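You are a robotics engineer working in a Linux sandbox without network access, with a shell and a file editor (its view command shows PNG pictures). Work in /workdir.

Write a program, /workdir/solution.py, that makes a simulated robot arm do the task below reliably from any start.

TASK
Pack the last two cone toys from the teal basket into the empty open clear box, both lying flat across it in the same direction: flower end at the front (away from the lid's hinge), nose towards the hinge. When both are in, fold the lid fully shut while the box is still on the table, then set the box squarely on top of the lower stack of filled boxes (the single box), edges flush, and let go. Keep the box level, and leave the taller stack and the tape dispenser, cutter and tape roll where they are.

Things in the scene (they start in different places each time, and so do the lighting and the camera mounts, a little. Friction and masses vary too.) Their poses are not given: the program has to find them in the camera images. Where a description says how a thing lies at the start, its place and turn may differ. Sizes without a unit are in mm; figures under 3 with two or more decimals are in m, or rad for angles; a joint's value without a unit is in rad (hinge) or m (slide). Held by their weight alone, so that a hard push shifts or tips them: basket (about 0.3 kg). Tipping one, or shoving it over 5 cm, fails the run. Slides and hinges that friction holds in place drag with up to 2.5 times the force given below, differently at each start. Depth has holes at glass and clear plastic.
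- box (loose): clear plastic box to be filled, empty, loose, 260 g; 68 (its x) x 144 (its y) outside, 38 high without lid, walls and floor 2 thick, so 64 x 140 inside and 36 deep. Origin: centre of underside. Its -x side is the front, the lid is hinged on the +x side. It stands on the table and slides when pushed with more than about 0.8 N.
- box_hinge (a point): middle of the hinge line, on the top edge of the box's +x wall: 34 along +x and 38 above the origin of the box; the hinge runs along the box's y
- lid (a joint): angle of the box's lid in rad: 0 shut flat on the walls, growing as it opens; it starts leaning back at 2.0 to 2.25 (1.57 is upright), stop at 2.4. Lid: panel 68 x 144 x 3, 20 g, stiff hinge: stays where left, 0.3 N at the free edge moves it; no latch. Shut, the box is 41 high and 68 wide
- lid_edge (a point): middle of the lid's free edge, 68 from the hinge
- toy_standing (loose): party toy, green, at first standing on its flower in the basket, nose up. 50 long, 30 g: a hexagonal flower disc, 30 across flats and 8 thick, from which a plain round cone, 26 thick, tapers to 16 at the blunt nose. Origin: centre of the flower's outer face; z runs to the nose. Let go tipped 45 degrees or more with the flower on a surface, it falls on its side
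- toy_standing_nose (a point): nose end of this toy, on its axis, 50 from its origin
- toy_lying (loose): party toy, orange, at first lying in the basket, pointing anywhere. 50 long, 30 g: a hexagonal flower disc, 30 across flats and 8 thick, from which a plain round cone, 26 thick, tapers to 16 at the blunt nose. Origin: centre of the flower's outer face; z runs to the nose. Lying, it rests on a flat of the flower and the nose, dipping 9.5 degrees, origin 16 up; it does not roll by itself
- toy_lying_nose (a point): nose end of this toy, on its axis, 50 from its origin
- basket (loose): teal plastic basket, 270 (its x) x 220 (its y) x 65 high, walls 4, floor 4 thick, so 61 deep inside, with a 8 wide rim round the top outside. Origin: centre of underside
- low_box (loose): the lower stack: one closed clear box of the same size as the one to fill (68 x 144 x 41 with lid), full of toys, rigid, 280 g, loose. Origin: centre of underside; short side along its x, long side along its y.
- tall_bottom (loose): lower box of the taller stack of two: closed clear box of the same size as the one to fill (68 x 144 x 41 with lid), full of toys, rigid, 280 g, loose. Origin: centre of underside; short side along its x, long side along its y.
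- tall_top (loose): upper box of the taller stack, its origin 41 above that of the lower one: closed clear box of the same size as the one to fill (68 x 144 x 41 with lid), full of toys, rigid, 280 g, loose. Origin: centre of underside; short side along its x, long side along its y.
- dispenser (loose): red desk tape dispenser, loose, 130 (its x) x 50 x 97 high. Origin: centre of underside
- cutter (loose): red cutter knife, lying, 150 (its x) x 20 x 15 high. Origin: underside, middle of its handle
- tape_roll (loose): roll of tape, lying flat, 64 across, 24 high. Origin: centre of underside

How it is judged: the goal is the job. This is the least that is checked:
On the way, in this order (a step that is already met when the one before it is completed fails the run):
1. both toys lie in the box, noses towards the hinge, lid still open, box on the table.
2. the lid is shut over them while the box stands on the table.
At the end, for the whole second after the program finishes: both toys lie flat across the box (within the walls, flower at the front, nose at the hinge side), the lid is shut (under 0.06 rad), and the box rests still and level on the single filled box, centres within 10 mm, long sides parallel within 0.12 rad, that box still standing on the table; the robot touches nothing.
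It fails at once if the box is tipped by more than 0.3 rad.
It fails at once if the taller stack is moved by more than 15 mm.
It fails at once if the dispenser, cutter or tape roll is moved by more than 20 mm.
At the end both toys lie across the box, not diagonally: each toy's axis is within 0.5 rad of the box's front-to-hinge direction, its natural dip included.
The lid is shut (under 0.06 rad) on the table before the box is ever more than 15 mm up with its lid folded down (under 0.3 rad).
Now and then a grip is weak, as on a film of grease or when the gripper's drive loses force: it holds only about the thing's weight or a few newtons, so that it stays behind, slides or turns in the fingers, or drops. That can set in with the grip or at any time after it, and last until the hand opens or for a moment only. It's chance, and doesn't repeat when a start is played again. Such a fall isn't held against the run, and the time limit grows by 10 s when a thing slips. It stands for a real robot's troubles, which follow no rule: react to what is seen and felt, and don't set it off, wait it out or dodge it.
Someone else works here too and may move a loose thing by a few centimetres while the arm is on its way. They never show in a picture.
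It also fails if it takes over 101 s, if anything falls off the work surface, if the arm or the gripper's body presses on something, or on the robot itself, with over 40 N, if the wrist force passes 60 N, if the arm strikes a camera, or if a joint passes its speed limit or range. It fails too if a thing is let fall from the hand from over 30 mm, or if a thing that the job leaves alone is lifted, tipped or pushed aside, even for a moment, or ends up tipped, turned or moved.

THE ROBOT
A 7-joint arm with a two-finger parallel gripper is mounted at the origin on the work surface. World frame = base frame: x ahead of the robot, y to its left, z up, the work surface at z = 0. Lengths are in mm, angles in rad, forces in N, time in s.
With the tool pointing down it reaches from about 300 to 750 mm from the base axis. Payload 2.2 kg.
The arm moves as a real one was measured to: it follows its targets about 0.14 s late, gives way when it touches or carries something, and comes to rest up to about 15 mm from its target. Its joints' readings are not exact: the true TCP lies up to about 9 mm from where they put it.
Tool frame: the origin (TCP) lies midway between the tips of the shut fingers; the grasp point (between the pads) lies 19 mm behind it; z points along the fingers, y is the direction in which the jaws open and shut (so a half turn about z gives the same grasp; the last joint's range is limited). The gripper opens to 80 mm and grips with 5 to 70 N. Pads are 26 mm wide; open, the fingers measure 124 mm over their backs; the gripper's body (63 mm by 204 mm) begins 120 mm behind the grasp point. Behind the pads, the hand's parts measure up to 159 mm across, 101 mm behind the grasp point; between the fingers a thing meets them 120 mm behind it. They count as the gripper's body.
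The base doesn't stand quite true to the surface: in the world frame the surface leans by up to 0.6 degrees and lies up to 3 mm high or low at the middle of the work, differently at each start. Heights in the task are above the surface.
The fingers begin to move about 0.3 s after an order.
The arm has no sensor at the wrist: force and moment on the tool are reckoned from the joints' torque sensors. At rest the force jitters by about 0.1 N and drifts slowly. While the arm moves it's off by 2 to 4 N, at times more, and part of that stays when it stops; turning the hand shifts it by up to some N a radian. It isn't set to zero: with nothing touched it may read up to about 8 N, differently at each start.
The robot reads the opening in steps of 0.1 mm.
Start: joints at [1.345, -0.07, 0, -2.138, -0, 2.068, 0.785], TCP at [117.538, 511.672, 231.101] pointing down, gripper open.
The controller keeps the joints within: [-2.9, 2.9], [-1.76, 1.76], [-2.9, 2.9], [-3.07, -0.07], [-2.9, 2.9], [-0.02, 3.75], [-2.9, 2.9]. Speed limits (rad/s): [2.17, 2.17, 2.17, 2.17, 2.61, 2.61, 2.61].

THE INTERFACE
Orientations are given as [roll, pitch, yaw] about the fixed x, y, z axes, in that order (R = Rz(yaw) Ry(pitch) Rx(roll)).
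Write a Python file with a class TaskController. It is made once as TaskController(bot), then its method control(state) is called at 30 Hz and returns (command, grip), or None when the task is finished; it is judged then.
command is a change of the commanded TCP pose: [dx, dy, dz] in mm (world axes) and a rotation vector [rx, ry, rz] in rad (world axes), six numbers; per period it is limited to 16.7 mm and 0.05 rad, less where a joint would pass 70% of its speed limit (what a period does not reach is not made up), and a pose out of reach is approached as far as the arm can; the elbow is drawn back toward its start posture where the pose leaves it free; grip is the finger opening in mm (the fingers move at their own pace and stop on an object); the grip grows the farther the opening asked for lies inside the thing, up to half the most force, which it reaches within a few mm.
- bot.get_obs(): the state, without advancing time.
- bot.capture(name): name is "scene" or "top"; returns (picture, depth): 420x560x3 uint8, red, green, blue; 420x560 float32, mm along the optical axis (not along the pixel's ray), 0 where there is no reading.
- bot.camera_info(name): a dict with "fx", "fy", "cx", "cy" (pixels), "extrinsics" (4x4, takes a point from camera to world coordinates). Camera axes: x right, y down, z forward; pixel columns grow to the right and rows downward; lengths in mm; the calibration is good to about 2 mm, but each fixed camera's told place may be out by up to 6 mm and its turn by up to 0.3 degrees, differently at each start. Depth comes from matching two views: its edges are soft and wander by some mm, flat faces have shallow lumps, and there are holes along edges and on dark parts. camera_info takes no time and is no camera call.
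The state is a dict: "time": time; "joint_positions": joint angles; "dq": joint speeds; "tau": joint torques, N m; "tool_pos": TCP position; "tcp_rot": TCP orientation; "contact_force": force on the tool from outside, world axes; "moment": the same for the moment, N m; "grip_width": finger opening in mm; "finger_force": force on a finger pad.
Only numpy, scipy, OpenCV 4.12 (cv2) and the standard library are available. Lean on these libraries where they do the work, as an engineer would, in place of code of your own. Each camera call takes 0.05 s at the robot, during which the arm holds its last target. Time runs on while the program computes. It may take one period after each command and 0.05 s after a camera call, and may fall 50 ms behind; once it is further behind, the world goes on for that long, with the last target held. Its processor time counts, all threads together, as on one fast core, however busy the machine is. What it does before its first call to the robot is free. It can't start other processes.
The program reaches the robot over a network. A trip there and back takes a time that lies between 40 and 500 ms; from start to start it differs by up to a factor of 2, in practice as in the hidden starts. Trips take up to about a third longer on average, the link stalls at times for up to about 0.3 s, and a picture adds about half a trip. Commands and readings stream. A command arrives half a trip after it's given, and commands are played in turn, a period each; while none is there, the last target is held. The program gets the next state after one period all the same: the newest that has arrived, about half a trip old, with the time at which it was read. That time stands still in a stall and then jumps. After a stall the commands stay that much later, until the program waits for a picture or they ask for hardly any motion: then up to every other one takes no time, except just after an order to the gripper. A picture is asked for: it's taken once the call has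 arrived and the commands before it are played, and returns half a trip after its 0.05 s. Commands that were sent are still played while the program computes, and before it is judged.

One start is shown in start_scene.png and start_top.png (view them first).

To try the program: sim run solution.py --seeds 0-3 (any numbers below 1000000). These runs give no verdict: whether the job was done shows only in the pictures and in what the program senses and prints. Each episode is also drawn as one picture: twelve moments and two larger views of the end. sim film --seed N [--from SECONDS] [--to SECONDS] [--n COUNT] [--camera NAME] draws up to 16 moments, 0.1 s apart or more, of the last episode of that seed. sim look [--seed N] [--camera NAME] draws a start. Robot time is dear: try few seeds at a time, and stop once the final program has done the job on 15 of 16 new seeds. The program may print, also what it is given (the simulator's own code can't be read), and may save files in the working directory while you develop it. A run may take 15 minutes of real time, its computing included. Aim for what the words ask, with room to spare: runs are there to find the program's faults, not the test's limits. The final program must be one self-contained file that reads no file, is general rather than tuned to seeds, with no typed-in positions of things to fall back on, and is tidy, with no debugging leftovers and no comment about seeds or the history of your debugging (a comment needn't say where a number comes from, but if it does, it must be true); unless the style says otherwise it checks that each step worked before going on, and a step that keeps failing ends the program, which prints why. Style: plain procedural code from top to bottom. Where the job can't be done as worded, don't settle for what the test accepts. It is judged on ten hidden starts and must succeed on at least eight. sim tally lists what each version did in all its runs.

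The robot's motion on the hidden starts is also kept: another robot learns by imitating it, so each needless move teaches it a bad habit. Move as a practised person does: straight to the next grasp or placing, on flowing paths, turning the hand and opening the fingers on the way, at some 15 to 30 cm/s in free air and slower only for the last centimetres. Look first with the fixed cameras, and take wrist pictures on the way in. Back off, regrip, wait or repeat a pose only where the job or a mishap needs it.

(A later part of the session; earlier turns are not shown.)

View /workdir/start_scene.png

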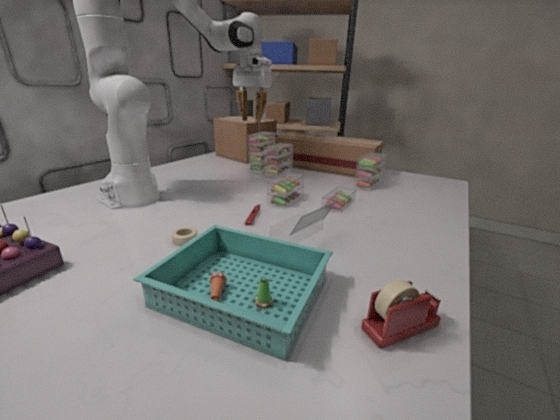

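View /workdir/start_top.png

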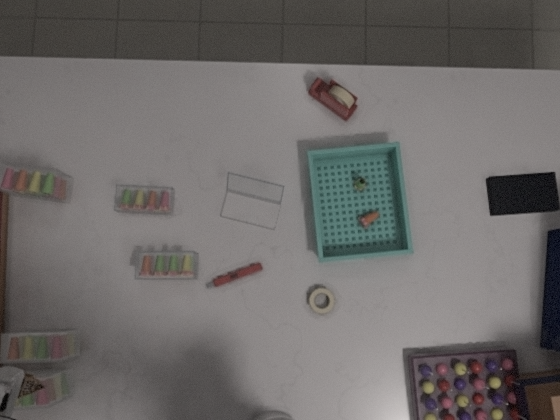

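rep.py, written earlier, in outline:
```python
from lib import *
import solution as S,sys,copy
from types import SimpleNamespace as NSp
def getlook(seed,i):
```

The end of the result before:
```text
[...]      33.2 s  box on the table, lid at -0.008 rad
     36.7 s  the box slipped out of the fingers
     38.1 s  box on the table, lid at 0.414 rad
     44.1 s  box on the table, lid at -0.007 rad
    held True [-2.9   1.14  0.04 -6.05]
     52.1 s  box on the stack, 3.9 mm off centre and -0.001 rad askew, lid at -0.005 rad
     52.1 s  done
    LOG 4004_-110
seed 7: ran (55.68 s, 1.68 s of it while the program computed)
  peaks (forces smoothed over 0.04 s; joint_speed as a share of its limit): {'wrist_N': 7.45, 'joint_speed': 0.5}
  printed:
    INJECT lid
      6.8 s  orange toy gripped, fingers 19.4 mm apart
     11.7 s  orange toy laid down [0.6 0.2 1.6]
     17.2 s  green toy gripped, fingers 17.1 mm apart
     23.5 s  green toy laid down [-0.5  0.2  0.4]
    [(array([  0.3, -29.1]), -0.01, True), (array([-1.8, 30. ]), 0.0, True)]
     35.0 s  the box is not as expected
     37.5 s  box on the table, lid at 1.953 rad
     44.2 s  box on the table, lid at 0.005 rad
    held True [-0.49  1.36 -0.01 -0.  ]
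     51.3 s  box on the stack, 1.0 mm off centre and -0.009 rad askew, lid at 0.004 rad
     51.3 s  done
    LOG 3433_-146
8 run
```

```bash
cd /workdir; python3 rep.py 1:2 1:3 1:4 4:6 4:7 0:7; cp v.png va.png; python3 show.py 4; cp v2.png vb.png; python3 show.py 6;  ls pics | tail -30; sim film --seed 3 --from 26 --to 62 --n 16 --camera top
```

View /workdir/va.png

View /workdir/vb.png

View /workdir/v2.png

```text
1:2 True [ 0.01  0.19 -0.   -0.  ]
   orange True (array([ 27.13, -89.94]), np.float64(-0.04), False)
   green True (array([-150.47, -240.1 ]), np.float64(-0.15), True)
1:3 True [-0.07 -0.47  0.01  0.01]
   orange False (array([ 25.53, -89.18]), np.float64(-0.12), False)
   green True (array([-151.85, -238.57]), np.float64(-0.15), True)
1:4 True [0.01 0.   0.   0.  ]
   orange True (array([ 25.86, -89.44]), np.float64(-0.12), False)
   green True (array([-150.61, -239.9 ]), np.float64(-0.15), True)
4:6 True [-0.03 -0.06 -0.    0.  ]
   orange True (array([ -3.46, -26.99]), np.float64(-0.02), False)
   green False (array([ 0.  , 28.79]), np.float64(0.0), False)
4:7 True [-0.03  0.13  0.   -0.  ]
   orange True (array([ -3.94, -26.99]), np.float64(-0.02), False)
   green False (array([ 0.  , 28.79]), np.float64(0.0), False)
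0:7 True [-0.13 -0.    0.    0.  ]
   orange True (array([ -1.36, -28.71]), np.float64(0.01), False)
   green True (array([-6.35, 28.6 ]), np.float64(0.33), False)
delay 4
delay 6
film_13_0.png
film_14_0.png
film_18_0.png
film_18_1.png
film_18_2.png
film_18_3.png
film_26_10.png
film_26_3.png
film_26_4.png
film_26_5.png
film_26_6.png
film_26_7.png
film_26_8.png
film_26_9.png
film_42_0.png
film_42_1.png
film_42_2.png
film_42_3.png
film_42_4.png
film_42_5.png
film_42_6.png
film_42_7.png
part_0_3.png
picture: /workdir/pics/part_1_3.png
```

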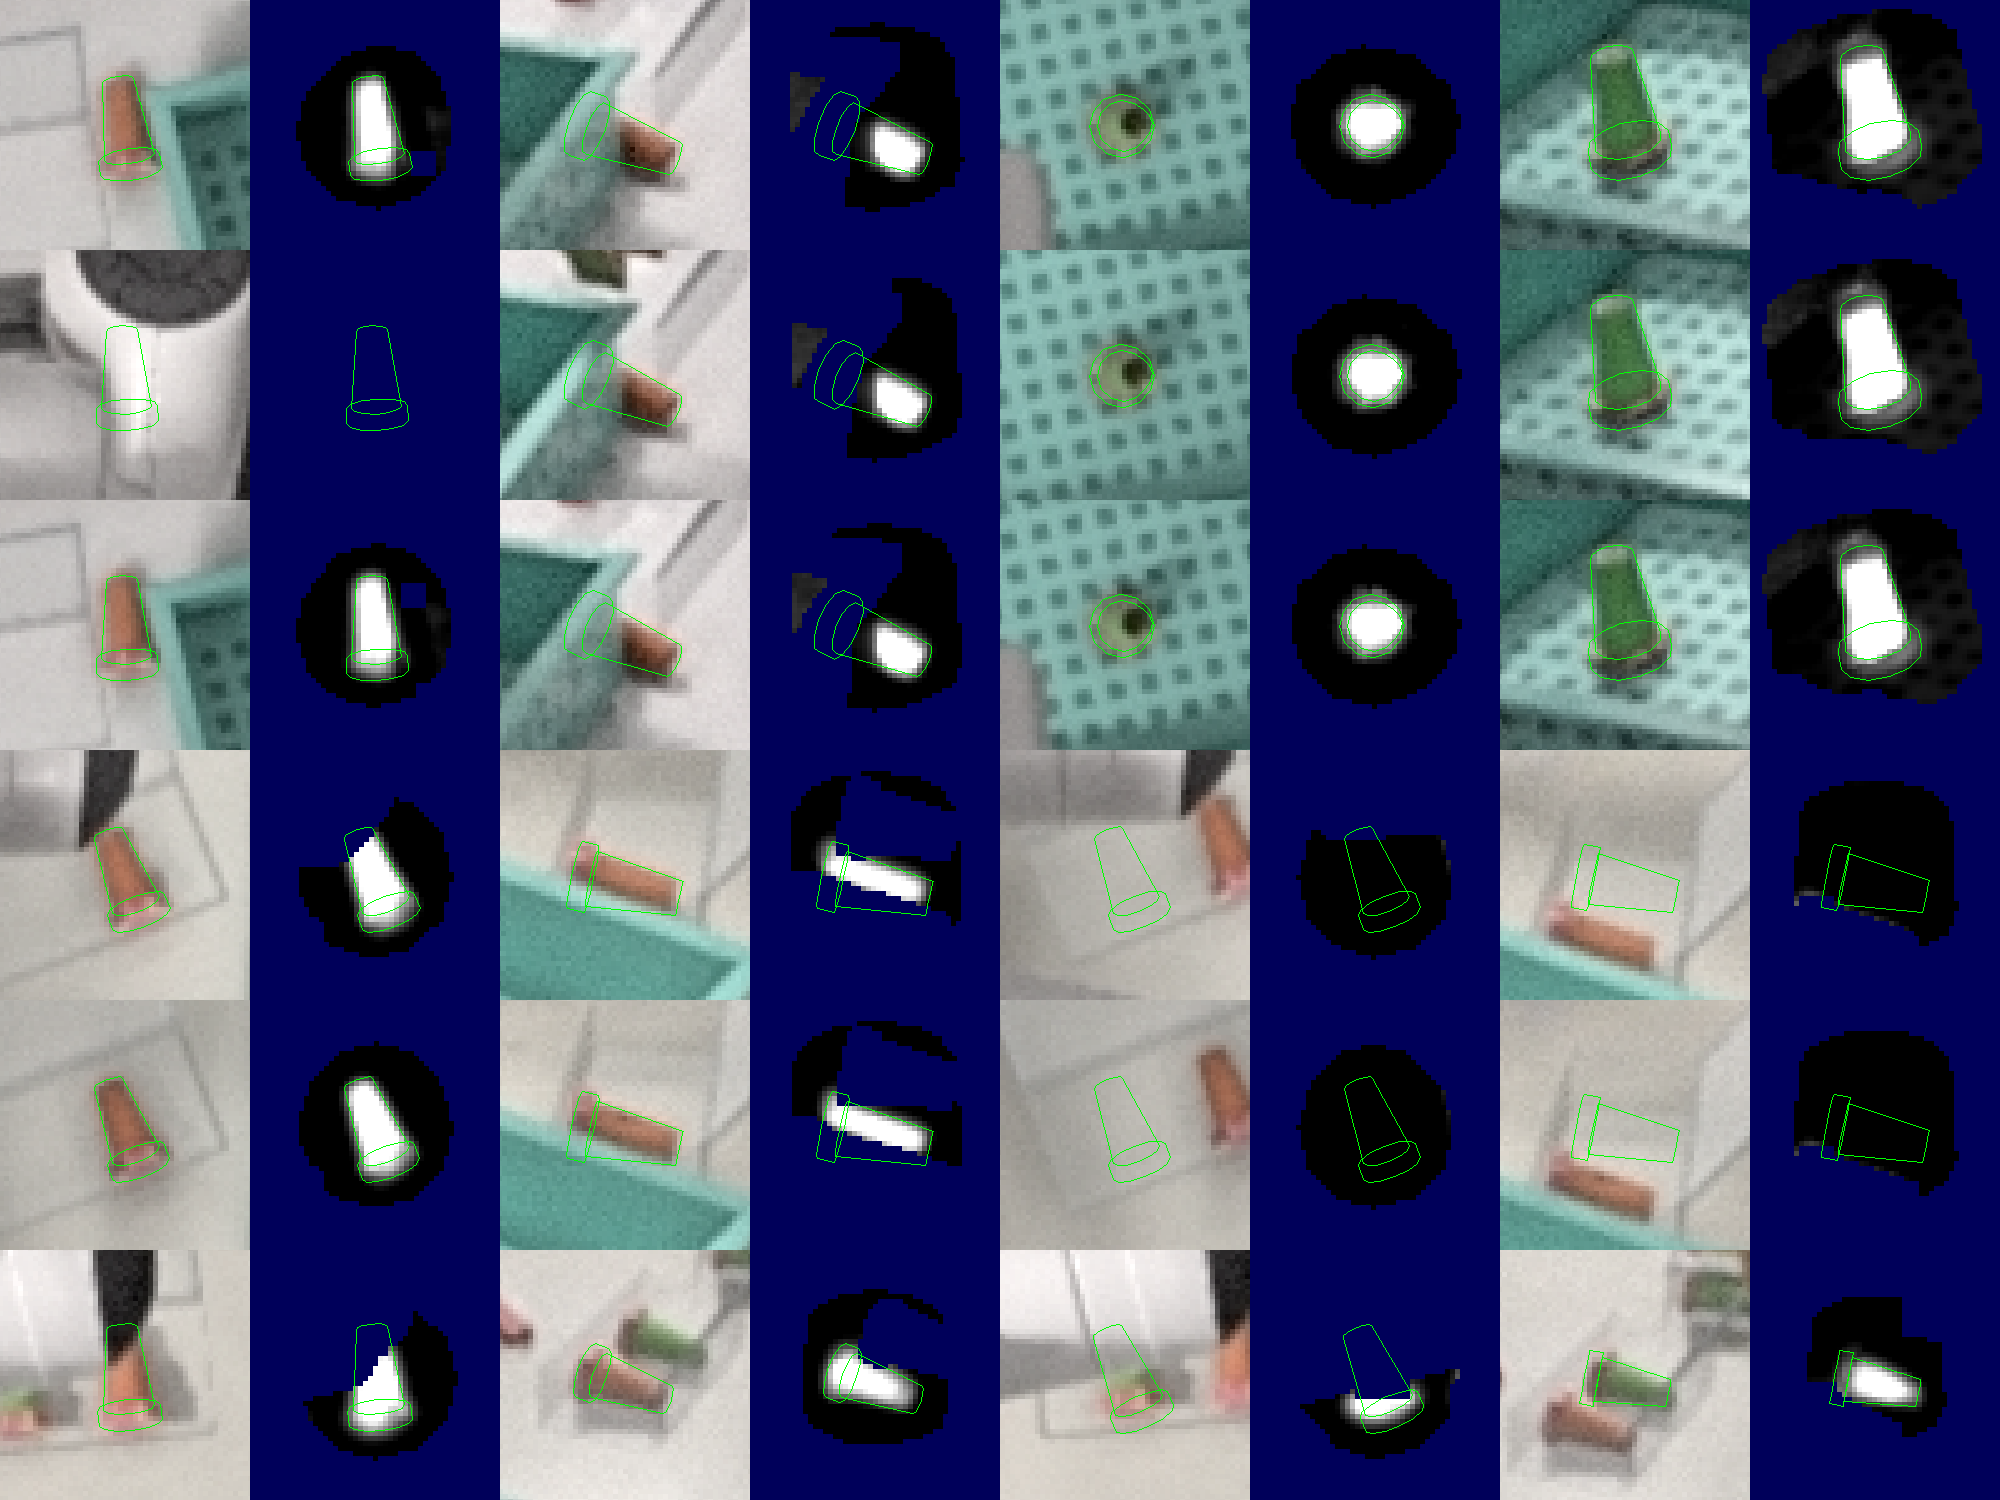

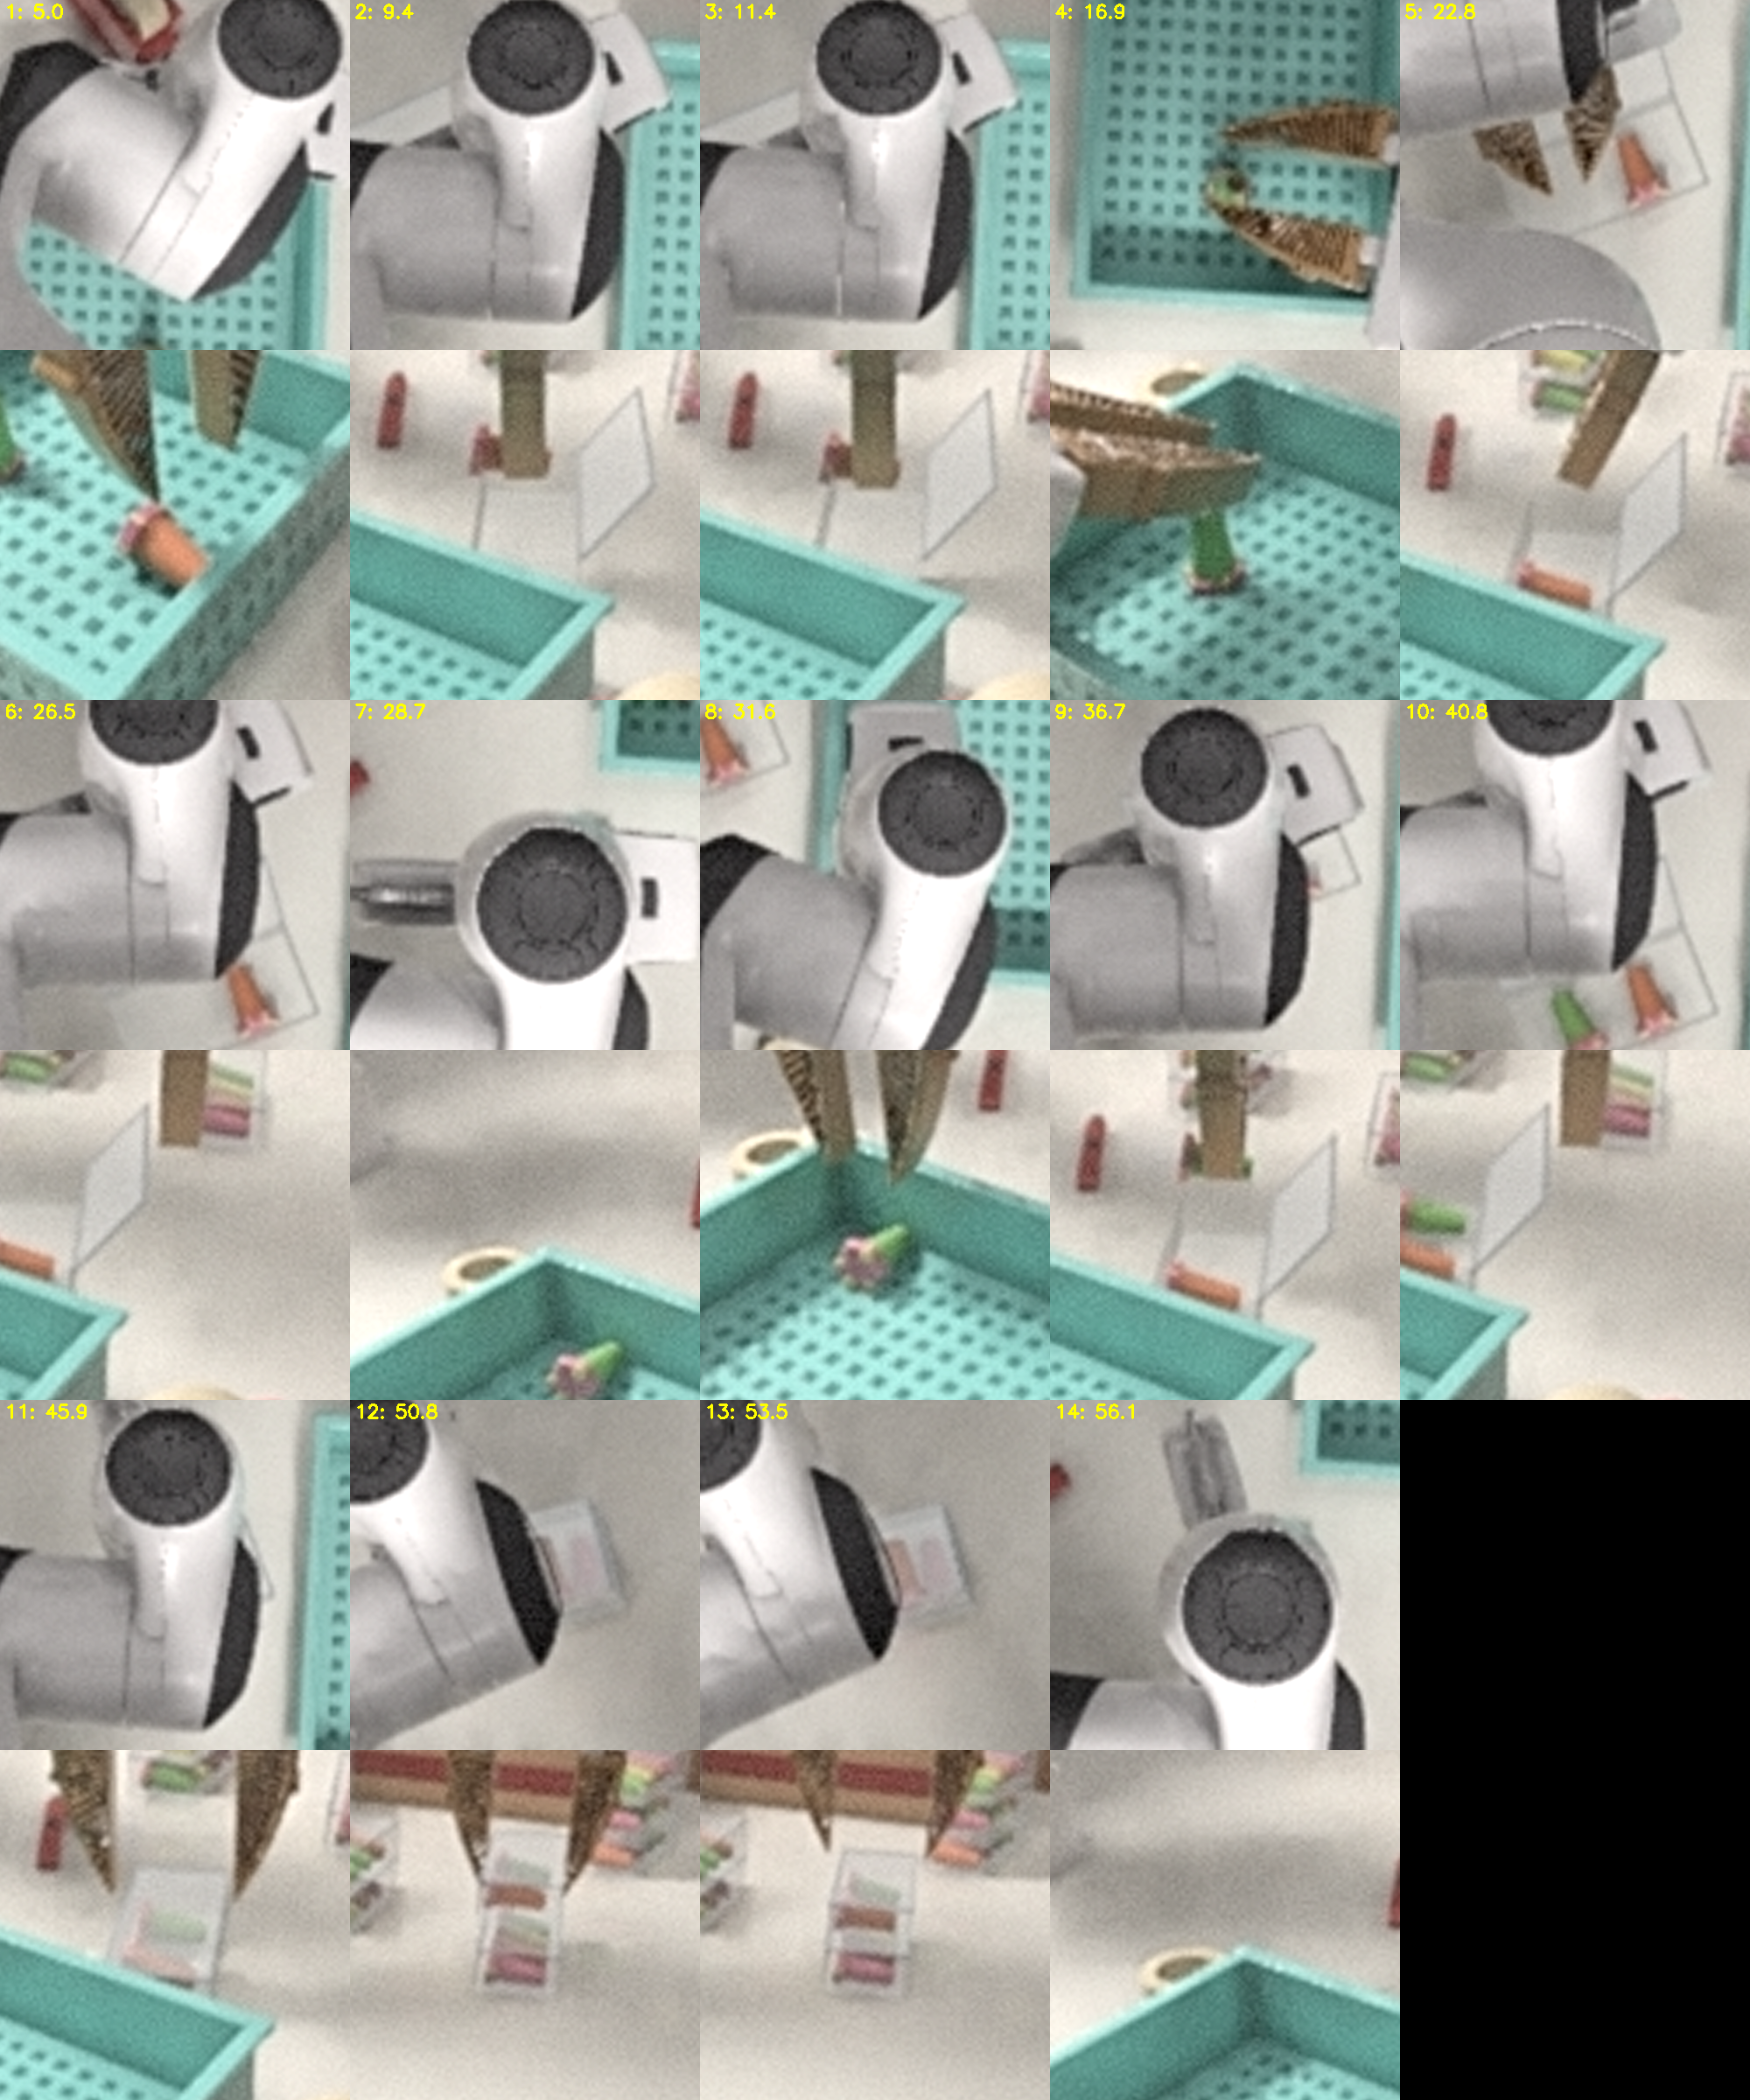

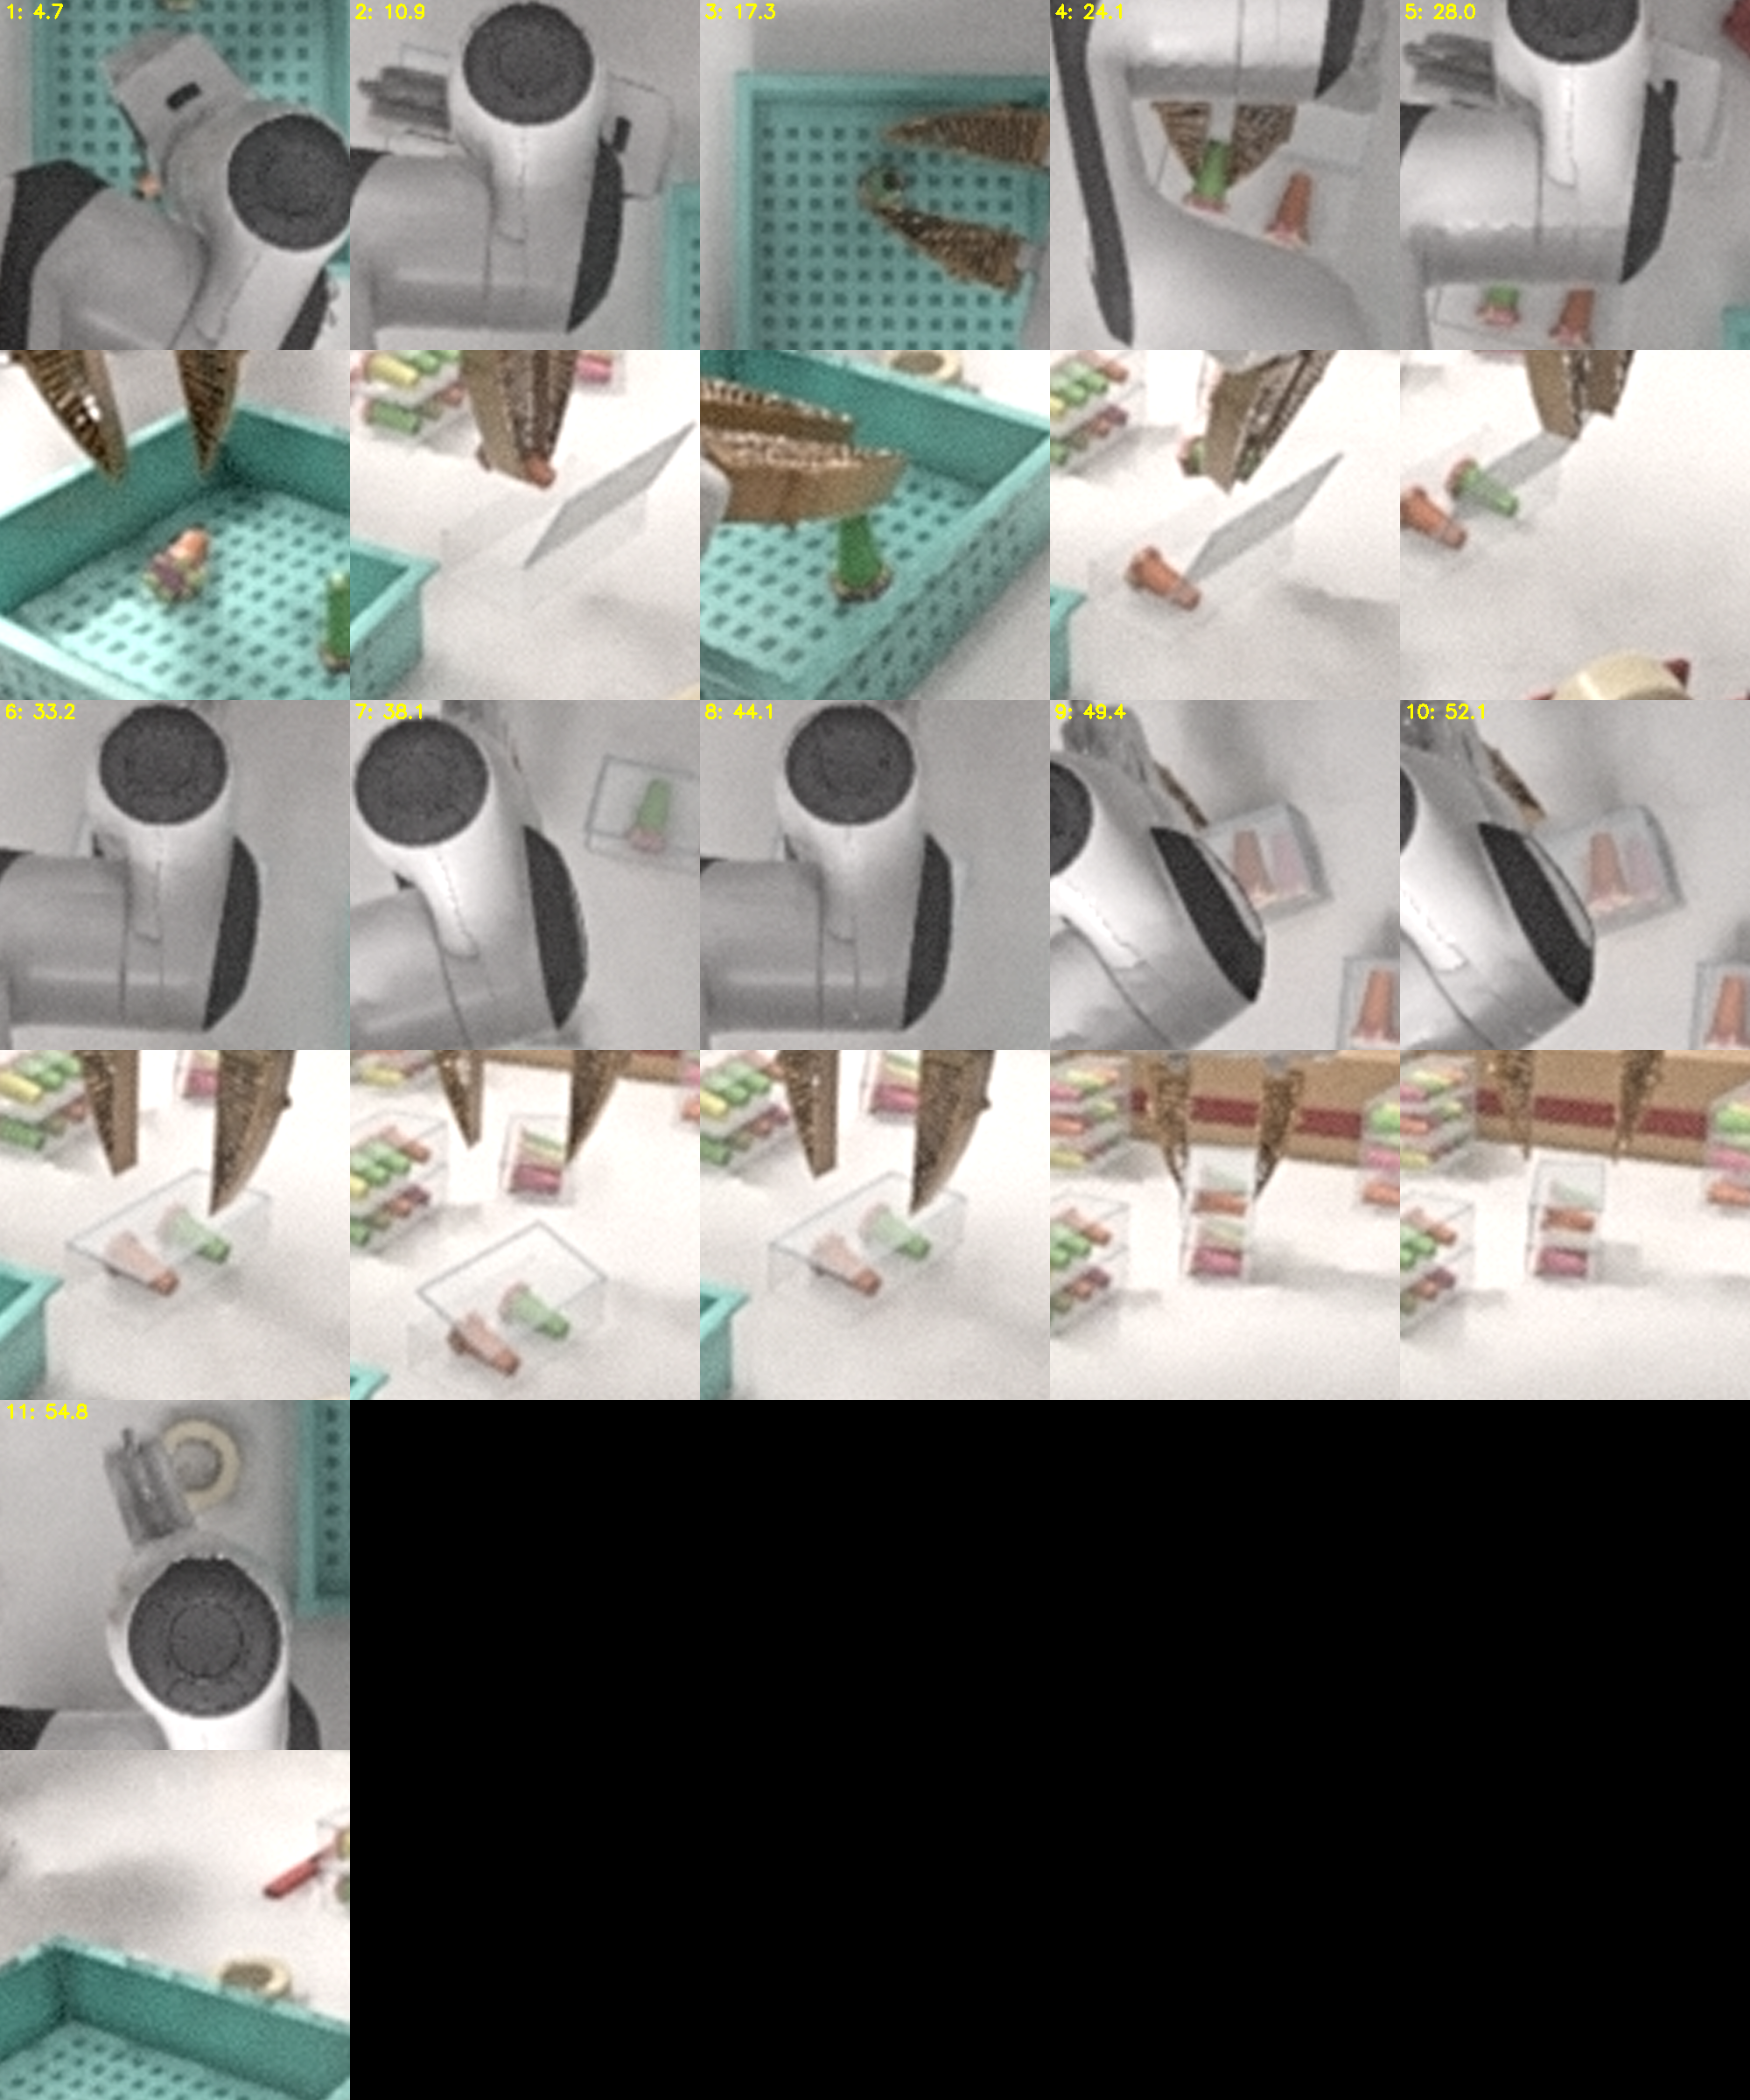

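View /workdir/pics/part_1_3.png

```bash
cd /workdir; python3 - <<'E'
from rep import *
for seed in (4,0,2,5,6,7):
    L=loadlog(seed);a=L['looks'][1][1]['toys'][0];b=L['looks'][2][1]['toys'][0]
    l=[l for l in L['log'] if l[0]['finger_force']>20][0];st=l[0];t=st['tool_pos']+S.error_rows(st['joint_positions'],st['tool_pos'])@l[5]
    t2=st['tool_pos']+S.error_rows(st['joint_positions'],st['tool_pos'])@L['rig']['error']
    print(seed,a.pose,b.pose,'tcp in toy',S.local(a.pose,t),t[2].round(1),'with final calib',S.local(a.pose,t2),t2[2].round(1),[round(float(x[3])) for x in L['log'][100:101]])
E
grep -A12 "^seed 4:" last.txt
```

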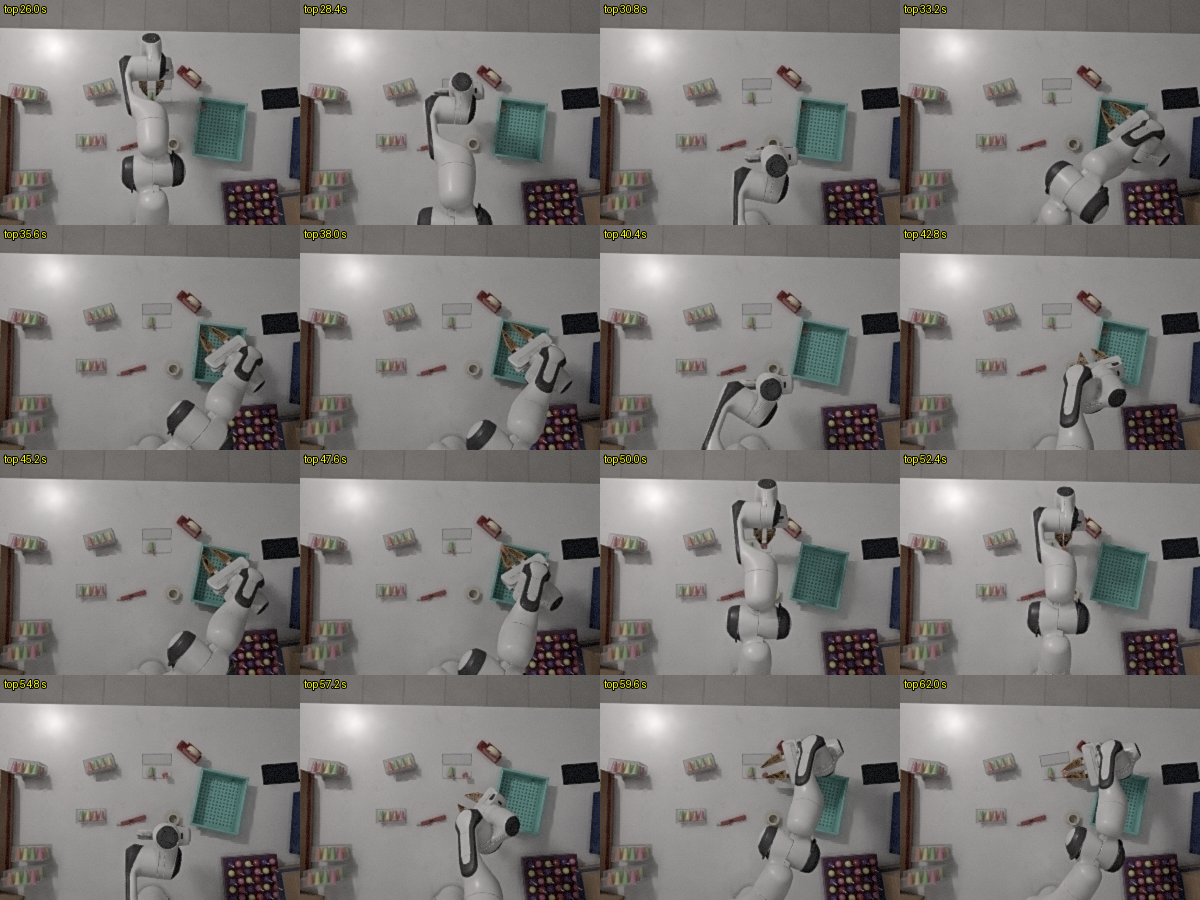

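```text
4 [ 627.62 -233.38   -0.21] [ 627.62 -233.38   -0.21] tcp in toy [ 1.78 -2.02] 8.2 with final calib [ 0.03 -1.77] 5.2 [46]
0 [ 463.56 -217.07    3.21] [ 463.56 -217.07    3.21] tcp in toy [ 2.75 -0.4 ] 7.5 with final calib [ 5.48 -2.  ] 5.0 [46]
2 [ 543.71 -221.39    4.25] [ 543.71 -221.39    4.25] tcp in toy [2.19 0.02] 7.5 with final calib [ 3.65 -1.48] 6.0 [46]
5 [ 443.33 -207.06    4.73] [ 443.33 -207.06    4.73] tcp in toy [ 1.79 -0.84] 7.1 with final calib [ 0.75 -3.  ] 6.7 [46]
6 [ 384.8  -232.17    2.18] [ 384.8  -232.17    2.18] tcp in toy [ 2.08 -0.09] 8.1 with final calib [5.03 1.43] 8.4 [46]
7 [ 586.67 -212.83    4.94] [ 586.67 -212.83    4.94] tcp in toy [ 2.02 -0.06] 7.6 with final calib [ 1.07 -1.23] 9.4 [46]
seed 4: ran (58.35 s, 1.88 s of it while the program computed)
  peaks (forces smoothed over 0.04 s; joint_speed as a share of its limit): {'wrist_N': 9.24, 'joint_speed': 0.51}
  printed:
    INJECT weak2
            obs 0.8 [-8.4  1. ] -> err [-1.6  8.1 -0.6]
            obs 1.5 [-0.1  1.7] -> err [-1.6  7.7 -2.2]
      7.1 s  orange toy gripped, fingers 20.0 mm apart
            obs 0.8 [-0.1  1. ] -> err [-2.6  7.6 -2.2]
     10.2 s  met something 26.7 mm early
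            obs 0.8 [0.  0.3] -> err [-2.7  7.6 -2.2]
            obs 1.5 [-1.5 -1.6] -> err [-3.6  7.7 -1.5]
     13.3 s  orange toy laid down [-0.7 -0.4 -1.6]
            obs 1.5 [0.1 0.4] -> err [-2.4  7.7 -1.9]
```

```bash
cd /workdir; python3 - <<'E'
from rep import *
for seed in (4,0,5,7,10):
    L=loadlog(seed);i=[i for i,l in enumerate(L['log']) if l[0]['finger_force']>20][0]
    print(seed,[float(round(l[0]['grip_width'],1)) for l in L['log'][i-3:i+12]+L['log'][i+12:i+130:12]],[float(round(l[0]['finger_force'],1)) for l in L['log'][i-6:i+5]])
ims=[]
for seed,k in ((4,2),(4,3),(5,2),(7,2),(10,2),(9,2),(8,2),(6,2),(2,2),(5,4),(7,4),(10,4),(9,4),(8,4),(6,4)):
    L=loadlog(seed);s,r=L['looks'][k];r2=L['looks'][k+1][1];st=s[1][2];cam=L['rig']['cameras'][1]
    tcp,ax,_,_=S.kinematics(st['joint_positions']);tcp=tcp+S.error_rows(st['joint_positions'],tcp)@r2['error']
    ls=[l for l in L['log'] if l[0]['time']<st['time']];j=[i for i in range(1,len(ls)) if ls[i][0]['finger_force']>20>=ls[i-1][0]['finger_force']][-1];l=ls[j+2]
    t0,a0,_,_=S.kinematics(l[0]['joint_positions']);t0=t0+S.error_rows(l[0]['joint_positions'],t0)@l[5];toy=r['toys'][k>3]
    sol=[(p-t0)@a0@ax.T+tcp for p in S.toy_solid(toy.pose,toy.standing,4)]
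    c=S.project(cam,tcp);im=np.clip(crop(s[1][0][...,::-1],c,22,9)*1.2,0,255).astype('u1')
    for p in sol+S.finger_solid(tcp,ax,st['grip_width']): cv2.polylines(im,[((cv2.convexHull(S.project(cam,p))[:,0]-c+22)*9).round().astype('i4')],True,(0,255,0),1)
    cv2.putText(im,'%d:%d'%(seed,k),(5,22),0,.8,(0,0,255),2);ims.append(im)
cv2.imwrite('v.png',np.vstack([np.hstack(ims[i:i+5]) for i in (0,5,10)]))
E
```

View /workdir/v.png

```text
4 [27.8, 24.5, 21.2, 20.0, 20.0, 20.0, 20.0, 20.0, 15.7, 15.5, 15.5, 15.4, 15.4, 15.4, 15.4, 15.4, 15.4, 15.4, 15.4, 15.4, 15.4, 15.4, 15.4, 15.4, 15.4] [0.4, 0.4, 0.4, 0.5, 0.7, 12.4, 34.9, 34.9, 35.0, 35.0, 35.0]
0 [26.2, 22.8, 20.4, 18.5, 18.5, 18.5, 18.5, 18.5, 18.5, 18.5, 18.5, 18.5, 18.5, 18.5, 18.5, 19.8, 38.0, 31.8, 5.2, 11.2, 45.3, 46.0, 46.0, 46.0, 46.0] [0.0, 0.0, 0.0, 0.1, 0.1, 5.6, 34.7, 34.7, 34.7, 34.7, 34.7]
5 [30.3, 27.8, 23.6, 20.5, 19.7, 19.7, 19.7, 19.7, 19.7, 19.7, 19.7, 19.7, 19.7, 19.7, 19.7, 19.7, 19.7, 19.7, 19.7, 19.7, 19.7, 19.7, 19.7, 19.7, 19.7] [0.0, 0.0, 0.0, 0.0, 0.1, 0.2, 20.3, 34.7, 34.7, 34.7, 34.7]
7 [29.5, 26.2, 22.8, 19.7, 19.4, 19.4, 19.4, 19.4, 19.4, 19.4, 19.4, 19.4, 19.4, 19.4, 19.4, 19.4, 19.4, 19.4, 19.4, 19.4, 19.4, 19.4, 19.4, 19.4, 19.4] [0.0, 0.0, 0.0, 0.0, 0.0, 0.6, 28.7, 34.7, 34.7, 34.7, 34.7]
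10 [27.8, 24.5, 22.0, 20.6, 20.6, 20.6, 20.6, 20.6, 20.6, 20.6, 20.6, 20.6, 20.6, 20.6, 20.6, 20.6, 20.6, 20.6, 20.6, 20.6, 20.6, 20.6, 20.6, 20.6, 20.6] [0.0, 0.0, 0.0, 0.0, 0.3, 9.2, 34.9, 34.9, 34.9, 34.9, 34.9]
```

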